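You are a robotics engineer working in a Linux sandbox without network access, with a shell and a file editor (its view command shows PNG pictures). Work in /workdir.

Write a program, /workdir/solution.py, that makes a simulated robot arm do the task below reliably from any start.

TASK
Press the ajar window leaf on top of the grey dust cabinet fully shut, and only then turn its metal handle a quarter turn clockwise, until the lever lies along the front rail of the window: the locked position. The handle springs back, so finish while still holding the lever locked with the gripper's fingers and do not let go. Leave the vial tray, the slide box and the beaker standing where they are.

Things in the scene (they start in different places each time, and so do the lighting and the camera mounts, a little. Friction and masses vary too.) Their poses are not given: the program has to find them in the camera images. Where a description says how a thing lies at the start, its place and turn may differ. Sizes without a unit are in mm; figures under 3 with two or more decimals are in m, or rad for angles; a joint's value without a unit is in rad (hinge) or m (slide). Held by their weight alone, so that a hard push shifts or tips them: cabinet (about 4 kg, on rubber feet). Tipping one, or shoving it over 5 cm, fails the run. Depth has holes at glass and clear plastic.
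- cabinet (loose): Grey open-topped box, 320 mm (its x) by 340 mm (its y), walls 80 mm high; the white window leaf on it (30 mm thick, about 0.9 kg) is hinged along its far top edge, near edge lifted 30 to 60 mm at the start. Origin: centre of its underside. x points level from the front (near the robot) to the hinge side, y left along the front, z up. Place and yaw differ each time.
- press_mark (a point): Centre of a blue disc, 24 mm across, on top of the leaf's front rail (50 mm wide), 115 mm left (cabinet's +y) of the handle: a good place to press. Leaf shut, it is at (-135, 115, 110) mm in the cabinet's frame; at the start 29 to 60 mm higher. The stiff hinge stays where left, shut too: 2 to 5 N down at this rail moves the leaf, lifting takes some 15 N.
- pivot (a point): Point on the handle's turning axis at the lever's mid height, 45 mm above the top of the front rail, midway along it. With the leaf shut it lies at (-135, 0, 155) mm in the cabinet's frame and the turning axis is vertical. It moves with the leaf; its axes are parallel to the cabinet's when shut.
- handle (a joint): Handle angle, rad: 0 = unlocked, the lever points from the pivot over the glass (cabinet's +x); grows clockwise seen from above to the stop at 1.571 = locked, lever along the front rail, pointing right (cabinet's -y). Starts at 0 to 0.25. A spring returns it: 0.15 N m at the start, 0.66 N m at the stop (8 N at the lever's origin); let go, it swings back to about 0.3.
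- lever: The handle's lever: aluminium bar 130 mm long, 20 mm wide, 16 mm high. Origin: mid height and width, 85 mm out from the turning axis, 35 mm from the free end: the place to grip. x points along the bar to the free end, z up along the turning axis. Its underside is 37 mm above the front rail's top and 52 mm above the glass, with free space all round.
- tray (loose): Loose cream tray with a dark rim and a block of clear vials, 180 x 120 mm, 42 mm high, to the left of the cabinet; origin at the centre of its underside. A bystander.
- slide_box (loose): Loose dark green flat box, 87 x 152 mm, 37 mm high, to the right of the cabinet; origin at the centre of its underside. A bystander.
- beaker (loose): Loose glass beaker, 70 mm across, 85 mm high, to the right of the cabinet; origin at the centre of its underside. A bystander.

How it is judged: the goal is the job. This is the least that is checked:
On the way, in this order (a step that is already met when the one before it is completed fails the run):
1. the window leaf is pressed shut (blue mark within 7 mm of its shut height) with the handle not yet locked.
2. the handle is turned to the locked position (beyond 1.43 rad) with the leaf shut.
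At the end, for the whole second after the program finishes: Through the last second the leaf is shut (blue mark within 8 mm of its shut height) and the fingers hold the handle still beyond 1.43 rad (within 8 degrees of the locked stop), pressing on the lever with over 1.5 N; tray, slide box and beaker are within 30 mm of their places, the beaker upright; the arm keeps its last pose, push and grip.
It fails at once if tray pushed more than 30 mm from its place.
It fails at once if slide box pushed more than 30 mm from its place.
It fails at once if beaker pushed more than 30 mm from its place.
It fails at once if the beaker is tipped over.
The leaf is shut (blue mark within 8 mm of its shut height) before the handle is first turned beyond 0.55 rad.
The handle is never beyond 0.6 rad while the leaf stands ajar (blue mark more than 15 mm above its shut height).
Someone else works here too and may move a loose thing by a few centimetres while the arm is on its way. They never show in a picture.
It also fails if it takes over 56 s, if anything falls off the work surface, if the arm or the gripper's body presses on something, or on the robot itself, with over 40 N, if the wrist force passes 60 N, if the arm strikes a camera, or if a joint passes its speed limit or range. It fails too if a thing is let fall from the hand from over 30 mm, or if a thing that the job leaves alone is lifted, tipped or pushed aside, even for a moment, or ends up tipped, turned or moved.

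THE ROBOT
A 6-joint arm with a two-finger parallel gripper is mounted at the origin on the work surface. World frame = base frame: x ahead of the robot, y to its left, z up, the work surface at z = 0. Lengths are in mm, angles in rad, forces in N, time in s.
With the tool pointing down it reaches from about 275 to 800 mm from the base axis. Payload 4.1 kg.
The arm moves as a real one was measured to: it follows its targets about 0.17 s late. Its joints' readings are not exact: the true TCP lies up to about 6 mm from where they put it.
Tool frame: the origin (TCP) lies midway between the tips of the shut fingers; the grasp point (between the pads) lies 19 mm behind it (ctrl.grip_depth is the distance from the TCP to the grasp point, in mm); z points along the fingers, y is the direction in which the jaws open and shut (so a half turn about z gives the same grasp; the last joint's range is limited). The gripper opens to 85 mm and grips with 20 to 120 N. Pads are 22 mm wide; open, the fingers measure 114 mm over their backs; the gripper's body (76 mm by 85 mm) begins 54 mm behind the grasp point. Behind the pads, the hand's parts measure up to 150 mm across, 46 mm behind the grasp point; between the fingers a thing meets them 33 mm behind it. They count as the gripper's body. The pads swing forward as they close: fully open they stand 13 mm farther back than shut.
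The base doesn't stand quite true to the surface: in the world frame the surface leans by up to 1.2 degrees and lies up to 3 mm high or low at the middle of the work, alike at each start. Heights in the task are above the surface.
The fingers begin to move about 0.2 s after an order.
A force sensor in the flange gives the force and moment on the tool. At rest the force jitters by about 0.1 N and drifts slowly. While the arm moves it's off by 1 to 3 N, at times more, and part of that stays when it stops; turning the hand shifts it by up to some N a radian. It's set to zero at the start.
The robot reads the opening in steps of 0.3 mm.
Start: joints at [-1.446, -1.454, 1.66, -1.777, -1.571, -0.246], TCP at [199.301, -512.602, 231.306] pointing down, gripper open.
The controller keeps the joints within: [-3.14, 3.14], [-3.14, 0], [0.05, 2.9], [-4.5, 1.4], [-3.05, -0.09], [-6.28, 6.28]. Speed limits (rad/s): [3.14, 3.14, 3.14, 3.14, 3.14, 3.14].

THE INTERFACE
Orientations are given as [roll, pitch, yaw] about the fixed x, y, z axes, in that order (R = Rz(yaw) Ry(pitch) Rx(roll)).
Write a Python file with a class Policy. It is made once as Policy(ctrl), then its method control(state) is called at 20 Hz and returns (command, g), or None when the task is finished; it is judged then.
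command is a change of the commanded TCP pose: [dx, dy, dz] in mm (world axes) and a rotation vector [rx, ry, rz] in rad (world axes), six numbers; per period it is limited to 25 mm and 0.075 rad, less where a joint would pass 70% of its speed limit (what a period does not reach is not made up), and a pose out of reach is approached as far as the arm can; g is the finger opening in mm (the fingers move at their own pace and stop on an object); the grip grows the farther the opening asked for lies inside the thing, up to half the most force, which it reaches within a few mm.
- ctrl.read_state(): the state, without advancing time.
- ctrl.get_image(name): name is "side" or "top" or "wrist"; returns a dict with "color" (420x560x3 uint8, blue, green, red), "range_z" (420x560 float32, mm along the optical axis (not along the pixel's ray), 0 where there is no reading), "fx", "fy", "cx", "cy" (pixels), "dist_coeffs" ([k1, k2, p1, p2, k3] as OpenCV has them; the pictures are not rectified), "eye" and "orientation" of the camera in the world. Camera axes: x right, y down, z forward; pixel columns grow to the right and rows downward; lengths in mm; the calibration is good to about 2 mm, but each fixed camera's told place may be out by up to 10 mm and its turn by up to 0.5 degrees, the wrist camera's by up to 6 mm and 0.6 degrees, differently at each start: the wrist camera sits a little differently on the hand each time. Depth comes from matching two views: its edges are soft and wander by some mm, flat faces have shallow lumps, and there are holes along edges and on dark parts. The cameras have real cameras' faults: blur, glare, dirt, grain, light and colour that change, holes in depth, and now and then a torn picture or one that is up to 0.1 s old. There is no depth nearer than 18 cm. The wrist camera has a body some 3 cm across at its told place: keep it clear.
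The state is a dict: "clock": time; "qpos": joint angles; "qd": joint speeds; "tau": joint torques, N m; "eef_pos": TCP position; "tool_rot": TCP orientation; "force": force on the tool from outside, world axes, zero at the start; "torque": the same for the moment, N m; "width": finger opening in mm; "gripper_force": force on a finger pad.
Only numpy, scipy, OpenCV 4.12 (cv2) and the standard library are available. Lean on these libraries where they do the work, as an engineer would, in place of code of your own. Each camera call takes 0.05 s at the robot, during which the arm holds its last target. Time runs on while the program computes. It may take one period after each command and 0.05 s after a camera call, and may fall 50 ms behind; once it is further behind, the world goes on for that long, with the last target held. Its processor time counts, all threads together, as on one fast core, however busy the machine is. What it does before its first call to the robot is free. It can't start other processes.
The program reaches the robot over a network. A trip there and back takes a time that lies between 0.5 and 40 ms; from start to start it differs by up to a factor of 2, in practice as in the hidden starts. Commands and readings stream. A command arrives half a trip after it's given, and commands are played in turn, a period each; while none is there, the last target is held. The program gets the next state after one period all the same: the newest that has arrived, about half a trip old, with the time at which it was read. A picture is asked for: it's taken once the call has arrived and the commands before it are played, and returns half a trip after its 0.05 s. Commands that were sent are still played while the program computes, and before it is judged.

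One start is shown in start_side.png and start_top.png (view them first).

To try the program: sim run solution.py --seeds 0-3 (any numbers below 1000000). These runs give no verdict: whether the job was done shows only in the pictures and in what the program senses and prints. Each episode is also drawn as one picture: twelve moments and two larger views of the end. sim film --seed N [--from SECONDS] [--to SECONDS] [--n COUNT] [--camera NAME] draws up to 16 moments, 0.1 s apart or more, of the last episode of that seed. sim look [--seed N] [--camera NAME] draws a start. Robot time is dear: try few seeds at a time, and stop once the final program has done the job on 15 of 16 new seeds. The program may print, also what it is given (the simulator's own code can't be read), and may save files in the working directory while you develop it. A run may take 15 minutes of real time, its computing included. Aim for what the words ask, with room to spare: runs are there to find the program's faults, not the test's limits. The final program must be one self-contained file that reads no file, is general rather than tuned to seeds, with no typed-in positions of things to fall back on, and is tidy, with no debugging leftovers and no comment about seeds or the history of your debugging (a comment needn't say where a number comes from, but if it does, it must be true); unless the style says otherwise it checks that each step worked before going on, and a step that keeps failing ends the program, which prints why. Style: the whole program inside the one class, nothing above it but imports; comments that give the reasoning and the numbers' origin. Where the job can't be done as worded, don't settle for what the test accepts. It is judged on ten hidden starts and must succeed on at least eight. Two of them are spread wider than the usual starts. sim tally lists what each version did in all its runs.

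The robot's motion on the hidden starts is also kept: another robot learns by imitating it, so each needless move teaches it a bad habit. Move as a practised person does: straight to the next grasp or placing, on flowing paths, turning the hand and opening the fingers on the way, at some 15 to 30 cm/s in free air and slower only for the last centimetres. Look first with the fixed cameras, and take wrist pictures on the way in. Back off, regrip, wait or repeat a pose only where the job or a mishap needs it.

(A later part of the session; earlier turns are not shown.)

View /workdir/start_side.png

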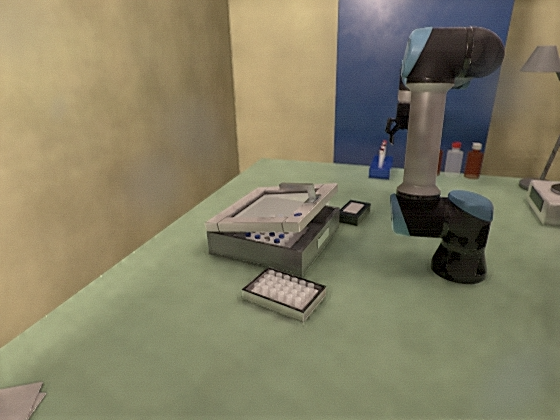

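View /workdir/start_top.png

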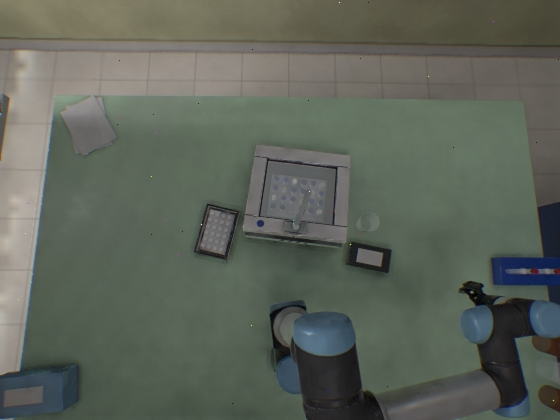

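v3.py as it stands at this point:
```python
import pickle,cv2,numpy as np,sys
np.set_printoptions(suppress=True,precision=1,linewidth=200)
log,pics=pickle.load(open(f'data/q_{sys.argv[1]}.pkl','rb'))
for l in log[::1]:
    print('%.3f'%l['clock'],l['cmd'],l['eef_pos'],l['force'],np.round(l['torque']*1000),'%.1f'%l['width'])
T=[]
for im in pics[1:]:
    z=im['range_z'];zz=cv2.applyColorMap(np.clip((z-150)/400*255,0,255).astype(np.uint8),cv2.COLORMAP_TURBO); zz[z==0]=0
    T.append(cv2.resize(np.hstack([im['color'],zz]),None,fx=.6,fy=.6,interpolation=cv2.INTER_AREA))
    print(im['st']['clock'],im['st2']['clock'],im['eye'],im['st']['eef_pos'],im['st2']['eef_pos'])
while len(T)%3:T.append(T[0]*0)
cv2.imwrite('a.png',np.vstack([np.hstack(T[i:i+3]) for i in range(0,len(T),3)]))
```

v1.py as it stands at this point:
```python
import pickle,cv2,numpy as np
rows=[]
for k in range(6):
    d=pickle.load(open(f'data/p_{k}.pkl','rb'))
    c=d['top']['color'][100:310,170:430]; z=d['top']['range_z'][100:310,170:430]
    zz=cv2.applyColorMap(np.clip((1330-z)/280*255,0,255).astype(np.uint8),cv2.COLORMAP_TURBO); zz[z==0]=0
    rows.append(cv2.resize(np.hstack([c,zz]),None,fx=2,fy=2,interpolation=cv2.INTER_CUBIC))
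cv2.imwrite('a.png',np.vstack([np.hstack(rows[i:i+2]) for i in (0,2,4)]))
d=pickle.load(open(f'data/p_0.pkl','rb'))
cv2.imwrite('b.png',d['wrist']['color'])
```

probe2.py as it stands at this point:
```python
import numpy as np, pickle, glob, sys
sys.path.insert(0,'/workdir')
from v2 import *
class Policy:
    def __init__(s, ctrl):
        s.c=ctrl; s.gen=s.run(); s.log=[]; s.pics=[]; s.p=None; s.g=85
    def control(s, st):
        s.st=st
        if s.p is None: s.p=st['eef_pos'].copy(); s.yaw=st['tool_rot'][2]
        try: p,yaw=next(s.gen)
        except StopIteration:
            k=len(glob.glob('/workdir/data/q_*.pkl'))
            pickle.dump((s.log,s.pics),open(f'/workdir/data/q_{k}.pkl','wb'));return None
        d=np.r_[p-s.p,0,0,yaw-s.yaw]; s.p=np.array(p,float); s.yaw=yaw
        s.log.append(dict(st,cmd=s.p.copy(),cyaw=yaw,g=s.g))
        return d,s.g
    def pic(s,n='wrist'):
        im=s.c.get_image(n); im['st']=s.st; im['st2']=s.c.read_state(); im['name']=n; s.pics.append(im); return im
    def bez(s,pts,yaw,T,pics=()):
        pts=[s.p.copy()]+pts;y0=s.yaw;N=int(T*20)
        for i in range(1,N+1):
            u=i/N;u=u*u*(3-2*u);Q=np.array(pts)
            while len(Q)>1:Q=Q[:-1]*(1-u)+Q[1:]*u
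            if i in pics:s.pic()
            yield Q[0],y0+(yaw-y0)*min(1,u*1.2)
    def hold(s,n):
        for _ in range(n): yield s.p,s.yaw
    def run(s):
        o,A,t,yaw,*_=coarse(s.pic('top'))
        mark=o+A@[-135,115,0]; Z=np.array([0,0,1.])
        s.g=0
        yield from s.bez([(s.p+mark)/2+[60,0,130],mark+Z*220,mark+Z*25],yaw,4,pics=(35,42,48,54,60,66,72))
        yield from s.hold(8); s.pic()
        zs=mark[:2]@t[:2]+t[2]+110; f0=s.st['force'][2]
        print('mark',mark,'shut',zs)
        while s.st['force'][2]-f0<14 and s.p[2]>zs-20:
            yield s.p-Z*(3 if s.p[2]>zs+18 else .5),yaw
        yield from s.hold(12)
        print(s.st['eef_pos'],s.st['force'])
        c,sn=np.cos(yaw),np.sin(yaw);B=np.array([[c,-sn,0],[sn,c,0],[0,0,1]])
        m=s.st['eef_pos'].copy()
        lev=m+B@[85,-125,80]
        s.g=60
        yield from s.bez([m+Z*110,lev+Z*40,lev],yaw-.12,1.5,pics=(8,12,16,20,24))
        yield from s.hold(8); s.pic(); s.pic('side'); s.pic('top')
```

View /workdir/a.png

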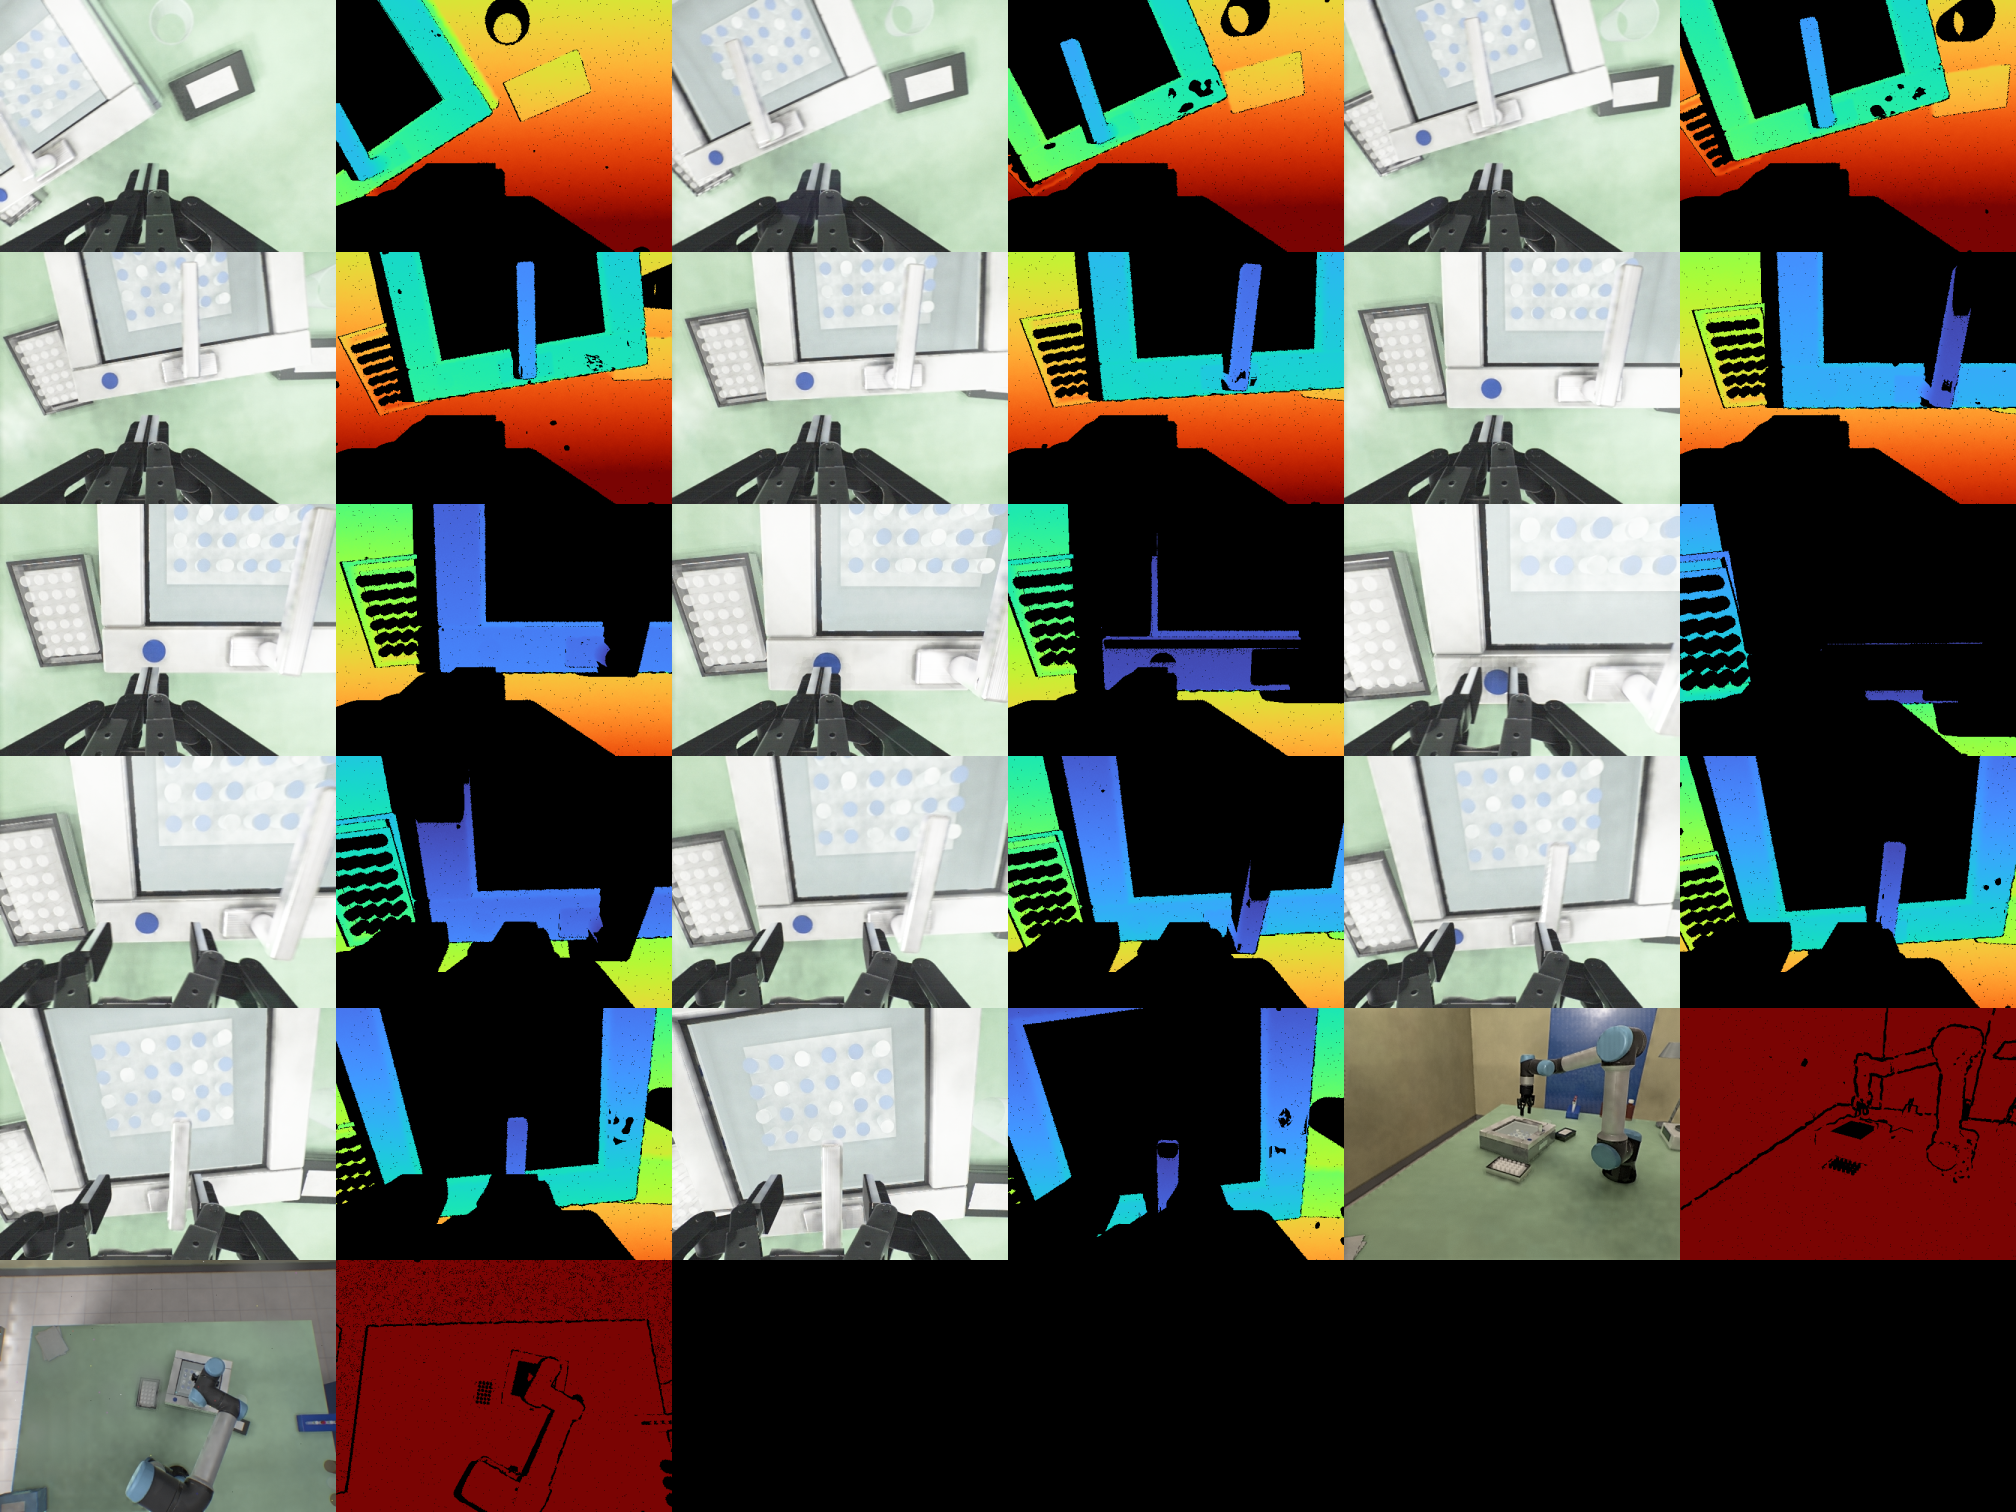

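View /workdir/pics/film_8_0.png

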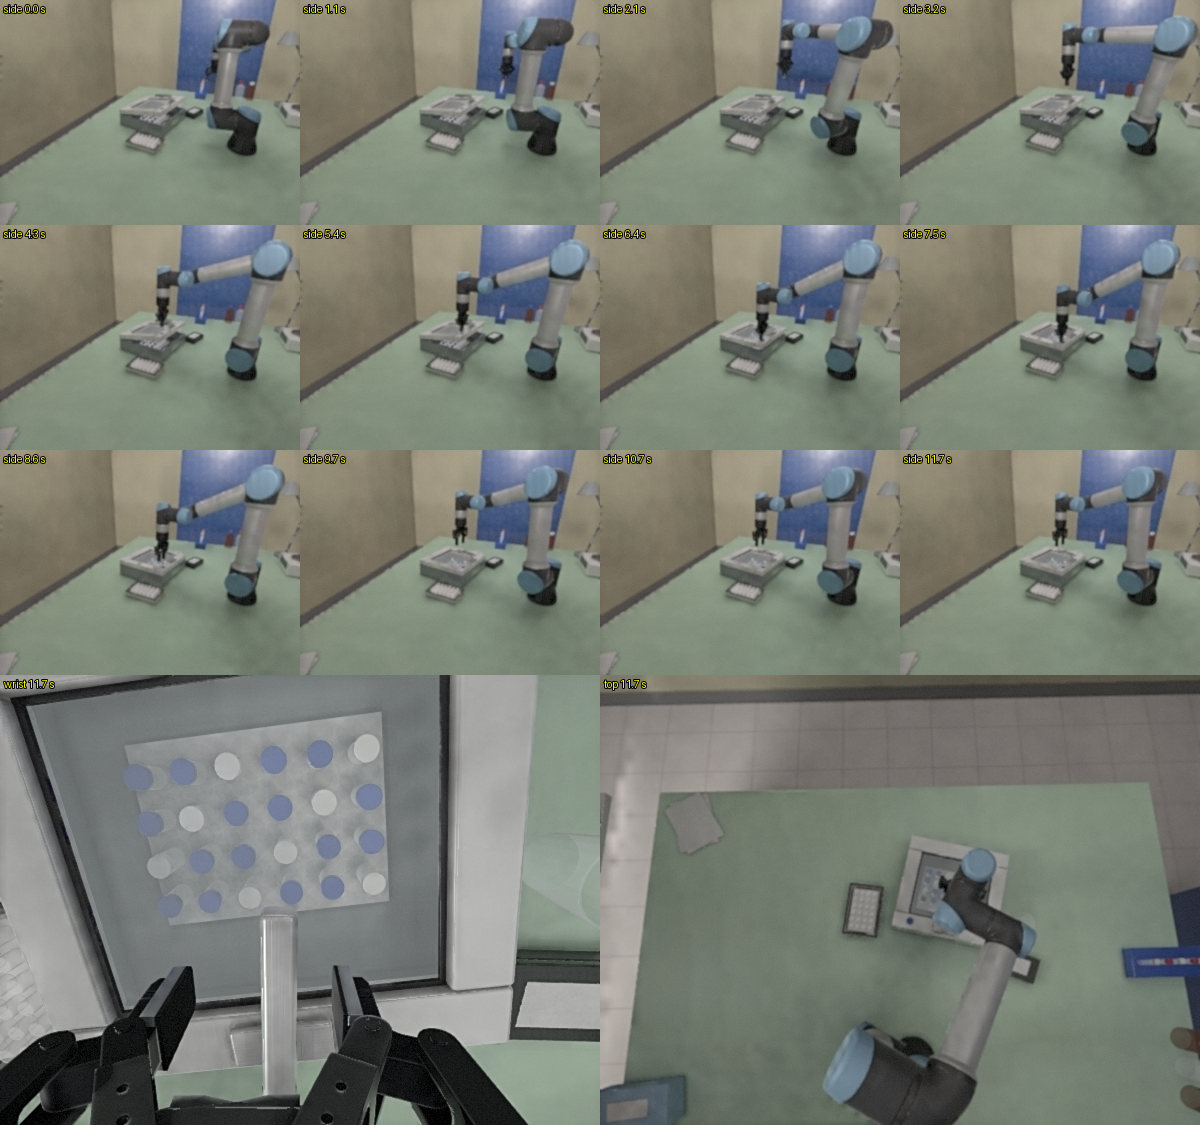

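```bash
cd /workdir; cat > v4.py <<'E'
import pickle,cv2,numpy as np
from scipy.spatial.transform import Rotation as Ro
T=[]
for k in range(6):
    d=pickle.load(open(f'data/p_{k}.pkl','rb'))
    im=d['wrist'];c=im['color'].copy()
    Rt=Ro.from_euler('xyz',d['st']['tool_rot']).as_matrix();R=Ro.from_euler('xyz',im['orientation']).as_matrix()
    K=np.array([[im['fx'],0,im['cx']],[0,im['fy'],im['cy']],[0,0,1]])
    if k==0:print(Rt.T@(im['eye']-d['st']['eef_pos']),Rt.T@R)
    pts=np.array([[x,y,-13] for x in(-11,11) for y in (-42.75,42.75)])@Rt.T+d['st']['eef_pos']
    uv=cv2.projectPoints((pts-im['eye'])@R,np.zeros(3),np.zeros(3),K,im['dist_coeffs'])[0].reshape(-1,2)
    c=cv2.resize(c[250:420,60:460],None,fx=2.5,fy=2.5,interpolation=cv2.INTER_CUBIC)
    for u in uv: cv2.circle(c,tuple(((u-[60,250]+.5)*2.5).astype(int)),3,(0,0,255),-1)
    T.append(c)
for k in range(2):
    log,pics=pickle.load(open(f'data/q_{k}.pkl','rb'))
    T.append(cv2.resize(pics[2]['color'][250:420,60:460],None,fx=2.5,fy=2.5,interpolation=cv2.INTER_CUBIC))
cv2.imwrite('a.png',np.vstack([np.hstack(T[i:i+2]) for i in (0,2,4,6)]))
E
python3 v4.py; cp a.png b.png; python3 v3.py 1 | sed -n '85,160p'
```

View /workdir/b.png

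View /workdir/a.png

```text
[  79.43509571   18.7829721  -141.92288863] [[ 1.52931594e-03 -9.50943214e-01 -3.09361707e-01]
 [ 9.99998830e-01  1.46716779e-03  4.33540722e-04]
 [ 4.16129243e-05 -3.09362008e-01  9.50944344e-01]]
4.742 [442.4 135.  176.5] [442.3 135.  176.9] [-2.2  0.4 -0.5] [15. 21. -3.] 0.0
4.792 [442.4 135.  176.5] [442.3 135.  176.8] [-2.4  0.5 -0.4] [31. 19. -5.] 0.0
4.842 [442.4 135.  176.5] [442.3 135.  176.7] [-2.4  0.8 -0.3] [33. 22.  2.] 0.0
4.892 [442.4 135.  176.5] [442.3 135.  176.6] [-2.1  0.8 -0.4] [31. 29.  1.] 0.0
4.942 [442.4 135.  173.5] [442.4 135.  176.6] [-2.3  0.5 -0.5] [29. 28. 11.] 0.0
5.050 [442.4 135.  170.5] [442.4 135.  176.5] [-2.4  0.5 -0.4] [19. 29.  6.] 0.0
5.100 [442.4 135.  167.5] [442.4 135.  176.2] [-2.1  0.1  0.2] [15. 26. -4.] 0.0
5.150 [442.4 135.  164.5] [442.5 135.  175. ] [-2.1  0.1 -0.4] [16. 24.  9.] 0.0
5.200 [442.4 135.  161.5] [442.4 135.  173.1] [-2.3  0.2 -0.8] [18. 24. -6.] 0.0
5.250 [442.4 135.  158.5] [442.4 135.  170.7] [-2.  -0.  -0.5] [24. 22.  7.] 0.0
5.300 [442.4 135.  155.5] [442.4 135.  168.1] [-1.8 -0.  -0.6] [10. 13.  3.] 0.0
5.350 [442.4 135.  152.5] [442.4 135.  165.2] [-1.4 -0.1 -0.7] [  5.  37. -15.] 0.0
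5.400 [442.4 135.  149.5] [442.4 135.  162.4] [-1.8 -0.2 -0.1] [  6.  23. -14.] 0.0
5.450 [442.4 135.  146.5] [442.4 135.  159.4] [-1.1 -0.4  0.1] [ -5.  11. -11.] 0.0
5.500 [442.4 135.  143.5] [442.4 135.  156.4] [-2.  -0.5 -1.1] [  6.  24. -13.] 0.0
5.550 [442.4 135.  140.5] [442.4 135.  153.4] [-1.3 -0.3 -0.8] [15. 12. -5.] 0.0
5.600 [442.4 135.  137.5] [442.4 135.  150.5] [-4.  -0.6  2.2] [-60. 671.  -5.] -0.0
5.650 [442.4 135.  134.5] [442.4 135.  147.5] [-3.6 -0.   2.6] [-35. 714.   1.] -0.0
5.700 [442.4 135.  131.5] [442.3 135.  144.5] [-4.3  0.3  3.1] [-48. 686.   8.] -0.0
5.750 [442.4 135.  131. ] [442.3 135.  141.6] [-3.8 -0.3  3.2] [-55. 711.   1.] -0.0
5.800 [442.4 135.  130.5] [442.3 135.  138.6] [-4.  -0.7  2.2] [-62. 691.   1.] -0.0
5.850 [442.4 135.  130. ] [442.3 135.  135.8] [-4.4 -0.4  1.4] [-56. 660.  -3.] -0.0
5.900 [442.4 135.  129.5] [442.3 135.  133.8] [-4.8  0.1  1.3] [-51. 659.   1.] -0.0
5.950 [442.4 135.  129. ] [442.3 135.  132.4] [-3.9 -0.5  1.5] [-54. 677.  -1.] -0.0
6.000 [442.4 135.  128.5] [442.2 135.  131.4] [-4.7 -0.   1.7] [-58. 658. -22.] -0.0
6.050 [442.4 135.  128. ] [442.3 135.  130.6] [-4.4  0.2  2.4] [-48. 695.   6.] -0.0
6.100 [442.4 135.  127.5] [442.3 135.  129.9] [-3.9  0.1  2.1] [-44. 648. -21.] -0.0
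6.150 [442.4 135.  127. ] [442.3 135.  129.4] [-4.2  0.5  2.2] [-54. 652.   5.] -0.0
6.200 [442.4 135.  126.5] [442.3 135.  128.8] [-4.1 -0.2  2.6] [-68. 678.  -9.] -0.0
6.250 [442.4 135.  126. ] [442.3 135.  128.3] [-4.3 -0.3  2.9] [-56. 643.  -1.] -0.0
6.300 [442.4 135.  125.5] [442.3 135.  127.8] [-4.  -0.6  3. ] [-76. 704.   4.] -0.0
6.350 [442.4 135.  125. ] [442.3 135.  127.3] [-4.3  0.3  2.1] [-76. 705.  -2.] -0.0
6.400 [442.4 135.  124.5] [442.3 135.  126.7] [-4.   0.1  2.2] [-64. 684.  -7.] -0.0
6.450 [442.4 135.  124. ] [442.3 135.  126.2] [-4.4 -0.3  2.8] [-65. 679.   6.] -0.0
6.500 [442.4 135.  123.5] [442.3 135.  125.7] [-4.3  0.2  2.6] [-53. 708.   1.] -0.0
6.550 [442.4 135.  123. ] [442.3 135.  125.2] [-4.6  0.   2.5] [-58. 717. -24.] -0.0
6.600 [442.4 135.  122.5] [442.3 135.  124.7] [-4.1  0.3  3.2] [-59. 659.  -7.] -0.0
6.650 [442.4 135.  122. ] [442.3 135.  124.2] [-4.   0.4  3. ] [-51. 657.  -1.] -0.0
6.700 [442.4 135.  121.5] [442.3 135.  123.7] [-4.5  0.1  3.2] [-62. 722.  -8.] -0.0
6.750 [442.4 135.  121. ] [442.3 135.  123.2] [-4.2  0.3  2.8] [-59. 700.  -3.] -0.0
6.800 [442.4 135.  120.5] [442.3 135.  122.7] [-4.5 -0.5  2.4] [-77. 661.  -4.] -0.0
6.850 [442.4 135.  120. ] [442.3 135.  122.2] [-5.1 -0.2  2.1] [-84. 714. -12.] 0.0
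6.900 [442.4 135.  119.5] [442.3 135.  121.7] [-4.7 -0.3  2. ] [-70. 712.   8.] -0.0
6.950 [442.4 135.  119. ] [442.3 135.  121.2] [-4.9 -0.1  1.9] [-75. 688.   1.] 0.0
7.000 [442.4 135.  118.5] [442.3 135.  120.7] [-4.7 -0.7  2.6] [-74. 720.   1.] 0.0
7.050 [442.4 135.  118. ] [442.3 135.  120.2] [-4.5 -0.6  2.5] [-82. 697.   1.] 0.0
7.100 [442.4 135.  117.5] [442.3 135.  119.7] [-4.6 -0.9  2.3] [-86. 670. -14.] 0.0
7.150 [442.4 135.  117. ] [442.3 135.  119.2] [-4.  -0.8  1.7] [-82. 668. -19.] 0.0
7.200 [442.4 135.  116.5] [442.3 135.  118.7] [-4.1 -0.6  2.2] [-99. 671.   0.] 0.0
7.250 [442.4 135.  116. ] [442.3 135.  118.2] [-3.6 -0.9  2.1] [-81. 679.  -6.] 0.0
7.300 [442.4 135.  115.5] [442.3 135.  117.7] [-4.7 -0.7  1.8] [-90. 762. -18.] 0.0
7.350 [442.4 135.  115. ] [442.3 135.  117.2] [-5.1 -0.8  1.8] [-98. 747. -15.] 0.0
7.400 [442.4 135.  114.5] [442.3 135.  116.7] [-4.9 -0.6  1.9] [-94. 751.  -8.] 0.0
7.450 [442.4 135.  114. ] [442.3 135.  116.2] [-4.9 -0.4  1.9] [-86. 684. -16.] 0.0
7.500 [442.4 135.  113.5] [442.3 135.  115.7] [-4.3 -0.8  1.6] [-82. 687. -14.] 0.0
7.550 [442.4 135.  113. ] [442.3 135.  115.2] [-4.3 -0.7  1.3] [-85. 688.  -5.] 0.0
7.600 [442.4 135.  112.5] [442.3 135.  114.7] [-4.7 -1.   2.4] [-97. 770. -13.] 0.0
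7.650 [442.4 135.  112.5] [442.3 135.  114.4] [-10.9  -1.2  15.9] [-185. 2561.  -10.] 0.0
7.700 [442.4 135.  112.5] [442.4 135.  114.2] [-16.   -1.3  25.2] [-284. 3919.  -10.] 0.0
7.750 [442.4 135.  112.5] [442.4 135.  114.1] [-19.6  -1.5  31.5] [-360. 4938.   -2.] 0.0
7.800 [442.4 135.  112.5] [442.4 135.  114.1] [-21.6  -2.   34.7] [-421. 5471.  -15.] 0.0
7.850 [442.4 135.  112.5] [442.4 135.  114.1] [-22.6  -1.8  36.6] [-450. 5767.   -4.] 0.0
7.900 [442.4 135.  112.5] [442.4 135.  114. ] [-23.4  -1.8  37.6] [-457. 5932.  -10.] 0.0
7.950 [442.4 135.  112.5] [442.4 135.  114. ] [-23.8  -2.   38. ] [-490. 6013.  -23.] 0.0
8.000 [442.4 135.  112.5] [442.5 135.  114. ] [-23.7  -1.9  38.4] [-494. 6064.  -11.] 0.0
8.050 [442.4 135.  112.5] [442.5 135.  114. ] [-23.8  -2.1  38.5] [-502. 6076.  -18.] 0.0
8.100 [442.4 135.  112.5] [442.5 135.  114. ] [-23.7  -2.   38.3] [-510. 6089.  -20.] 0.0
8.150 [442.4 135.  112.5] [442.5 135.  114. ] [-23.8  -2.1  38.5] [-489. 6098.   -7.] 0.0
8.200 [442.4 135.  112.5] [442.5 135.  114. ] [-23.7  -1.9  38.6] [-509. 6094.  -13.] 0.0
8.250 [442.4 135.  113.6] [442.5 135.  114. ] [-23.7  -1.9  38.4] [-500. 6115.   -3.] 0.0
8.300 [442.4 134.9 116.8] [442.5 135.  114. ] [-23.9  -2.   38.6] [-505. 6092.   -8.] 0.0
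8.350 [442.6 134.7 121.7] [442.4 135.  114.1] [-21.   -2.   32.6] [-472. 5374.  -12.] 0.0
8.400 [443.  134.2 128.1] [442.3 135.  114.4] [-10.6  -1.9  11.1] [-317. 2418.  -31.] 0.0
8.450 [443.8 133.1 135.7] [442.3 134.9 115.5] [-2.2 -0.2 -1.8] [ 19.  11. -11.] 0.0
8.500 [445.1 131.3 144.1] [442.4 134.8 118.2] [-2.3 -0.1 -2.2] [24. 56. -2.] 4.7
8.550 [447.  128.7 153. ] [442.7 134.4 122.5] [-1.9 -0.2 -2.3] [17. 42. -6.] 12.2
```

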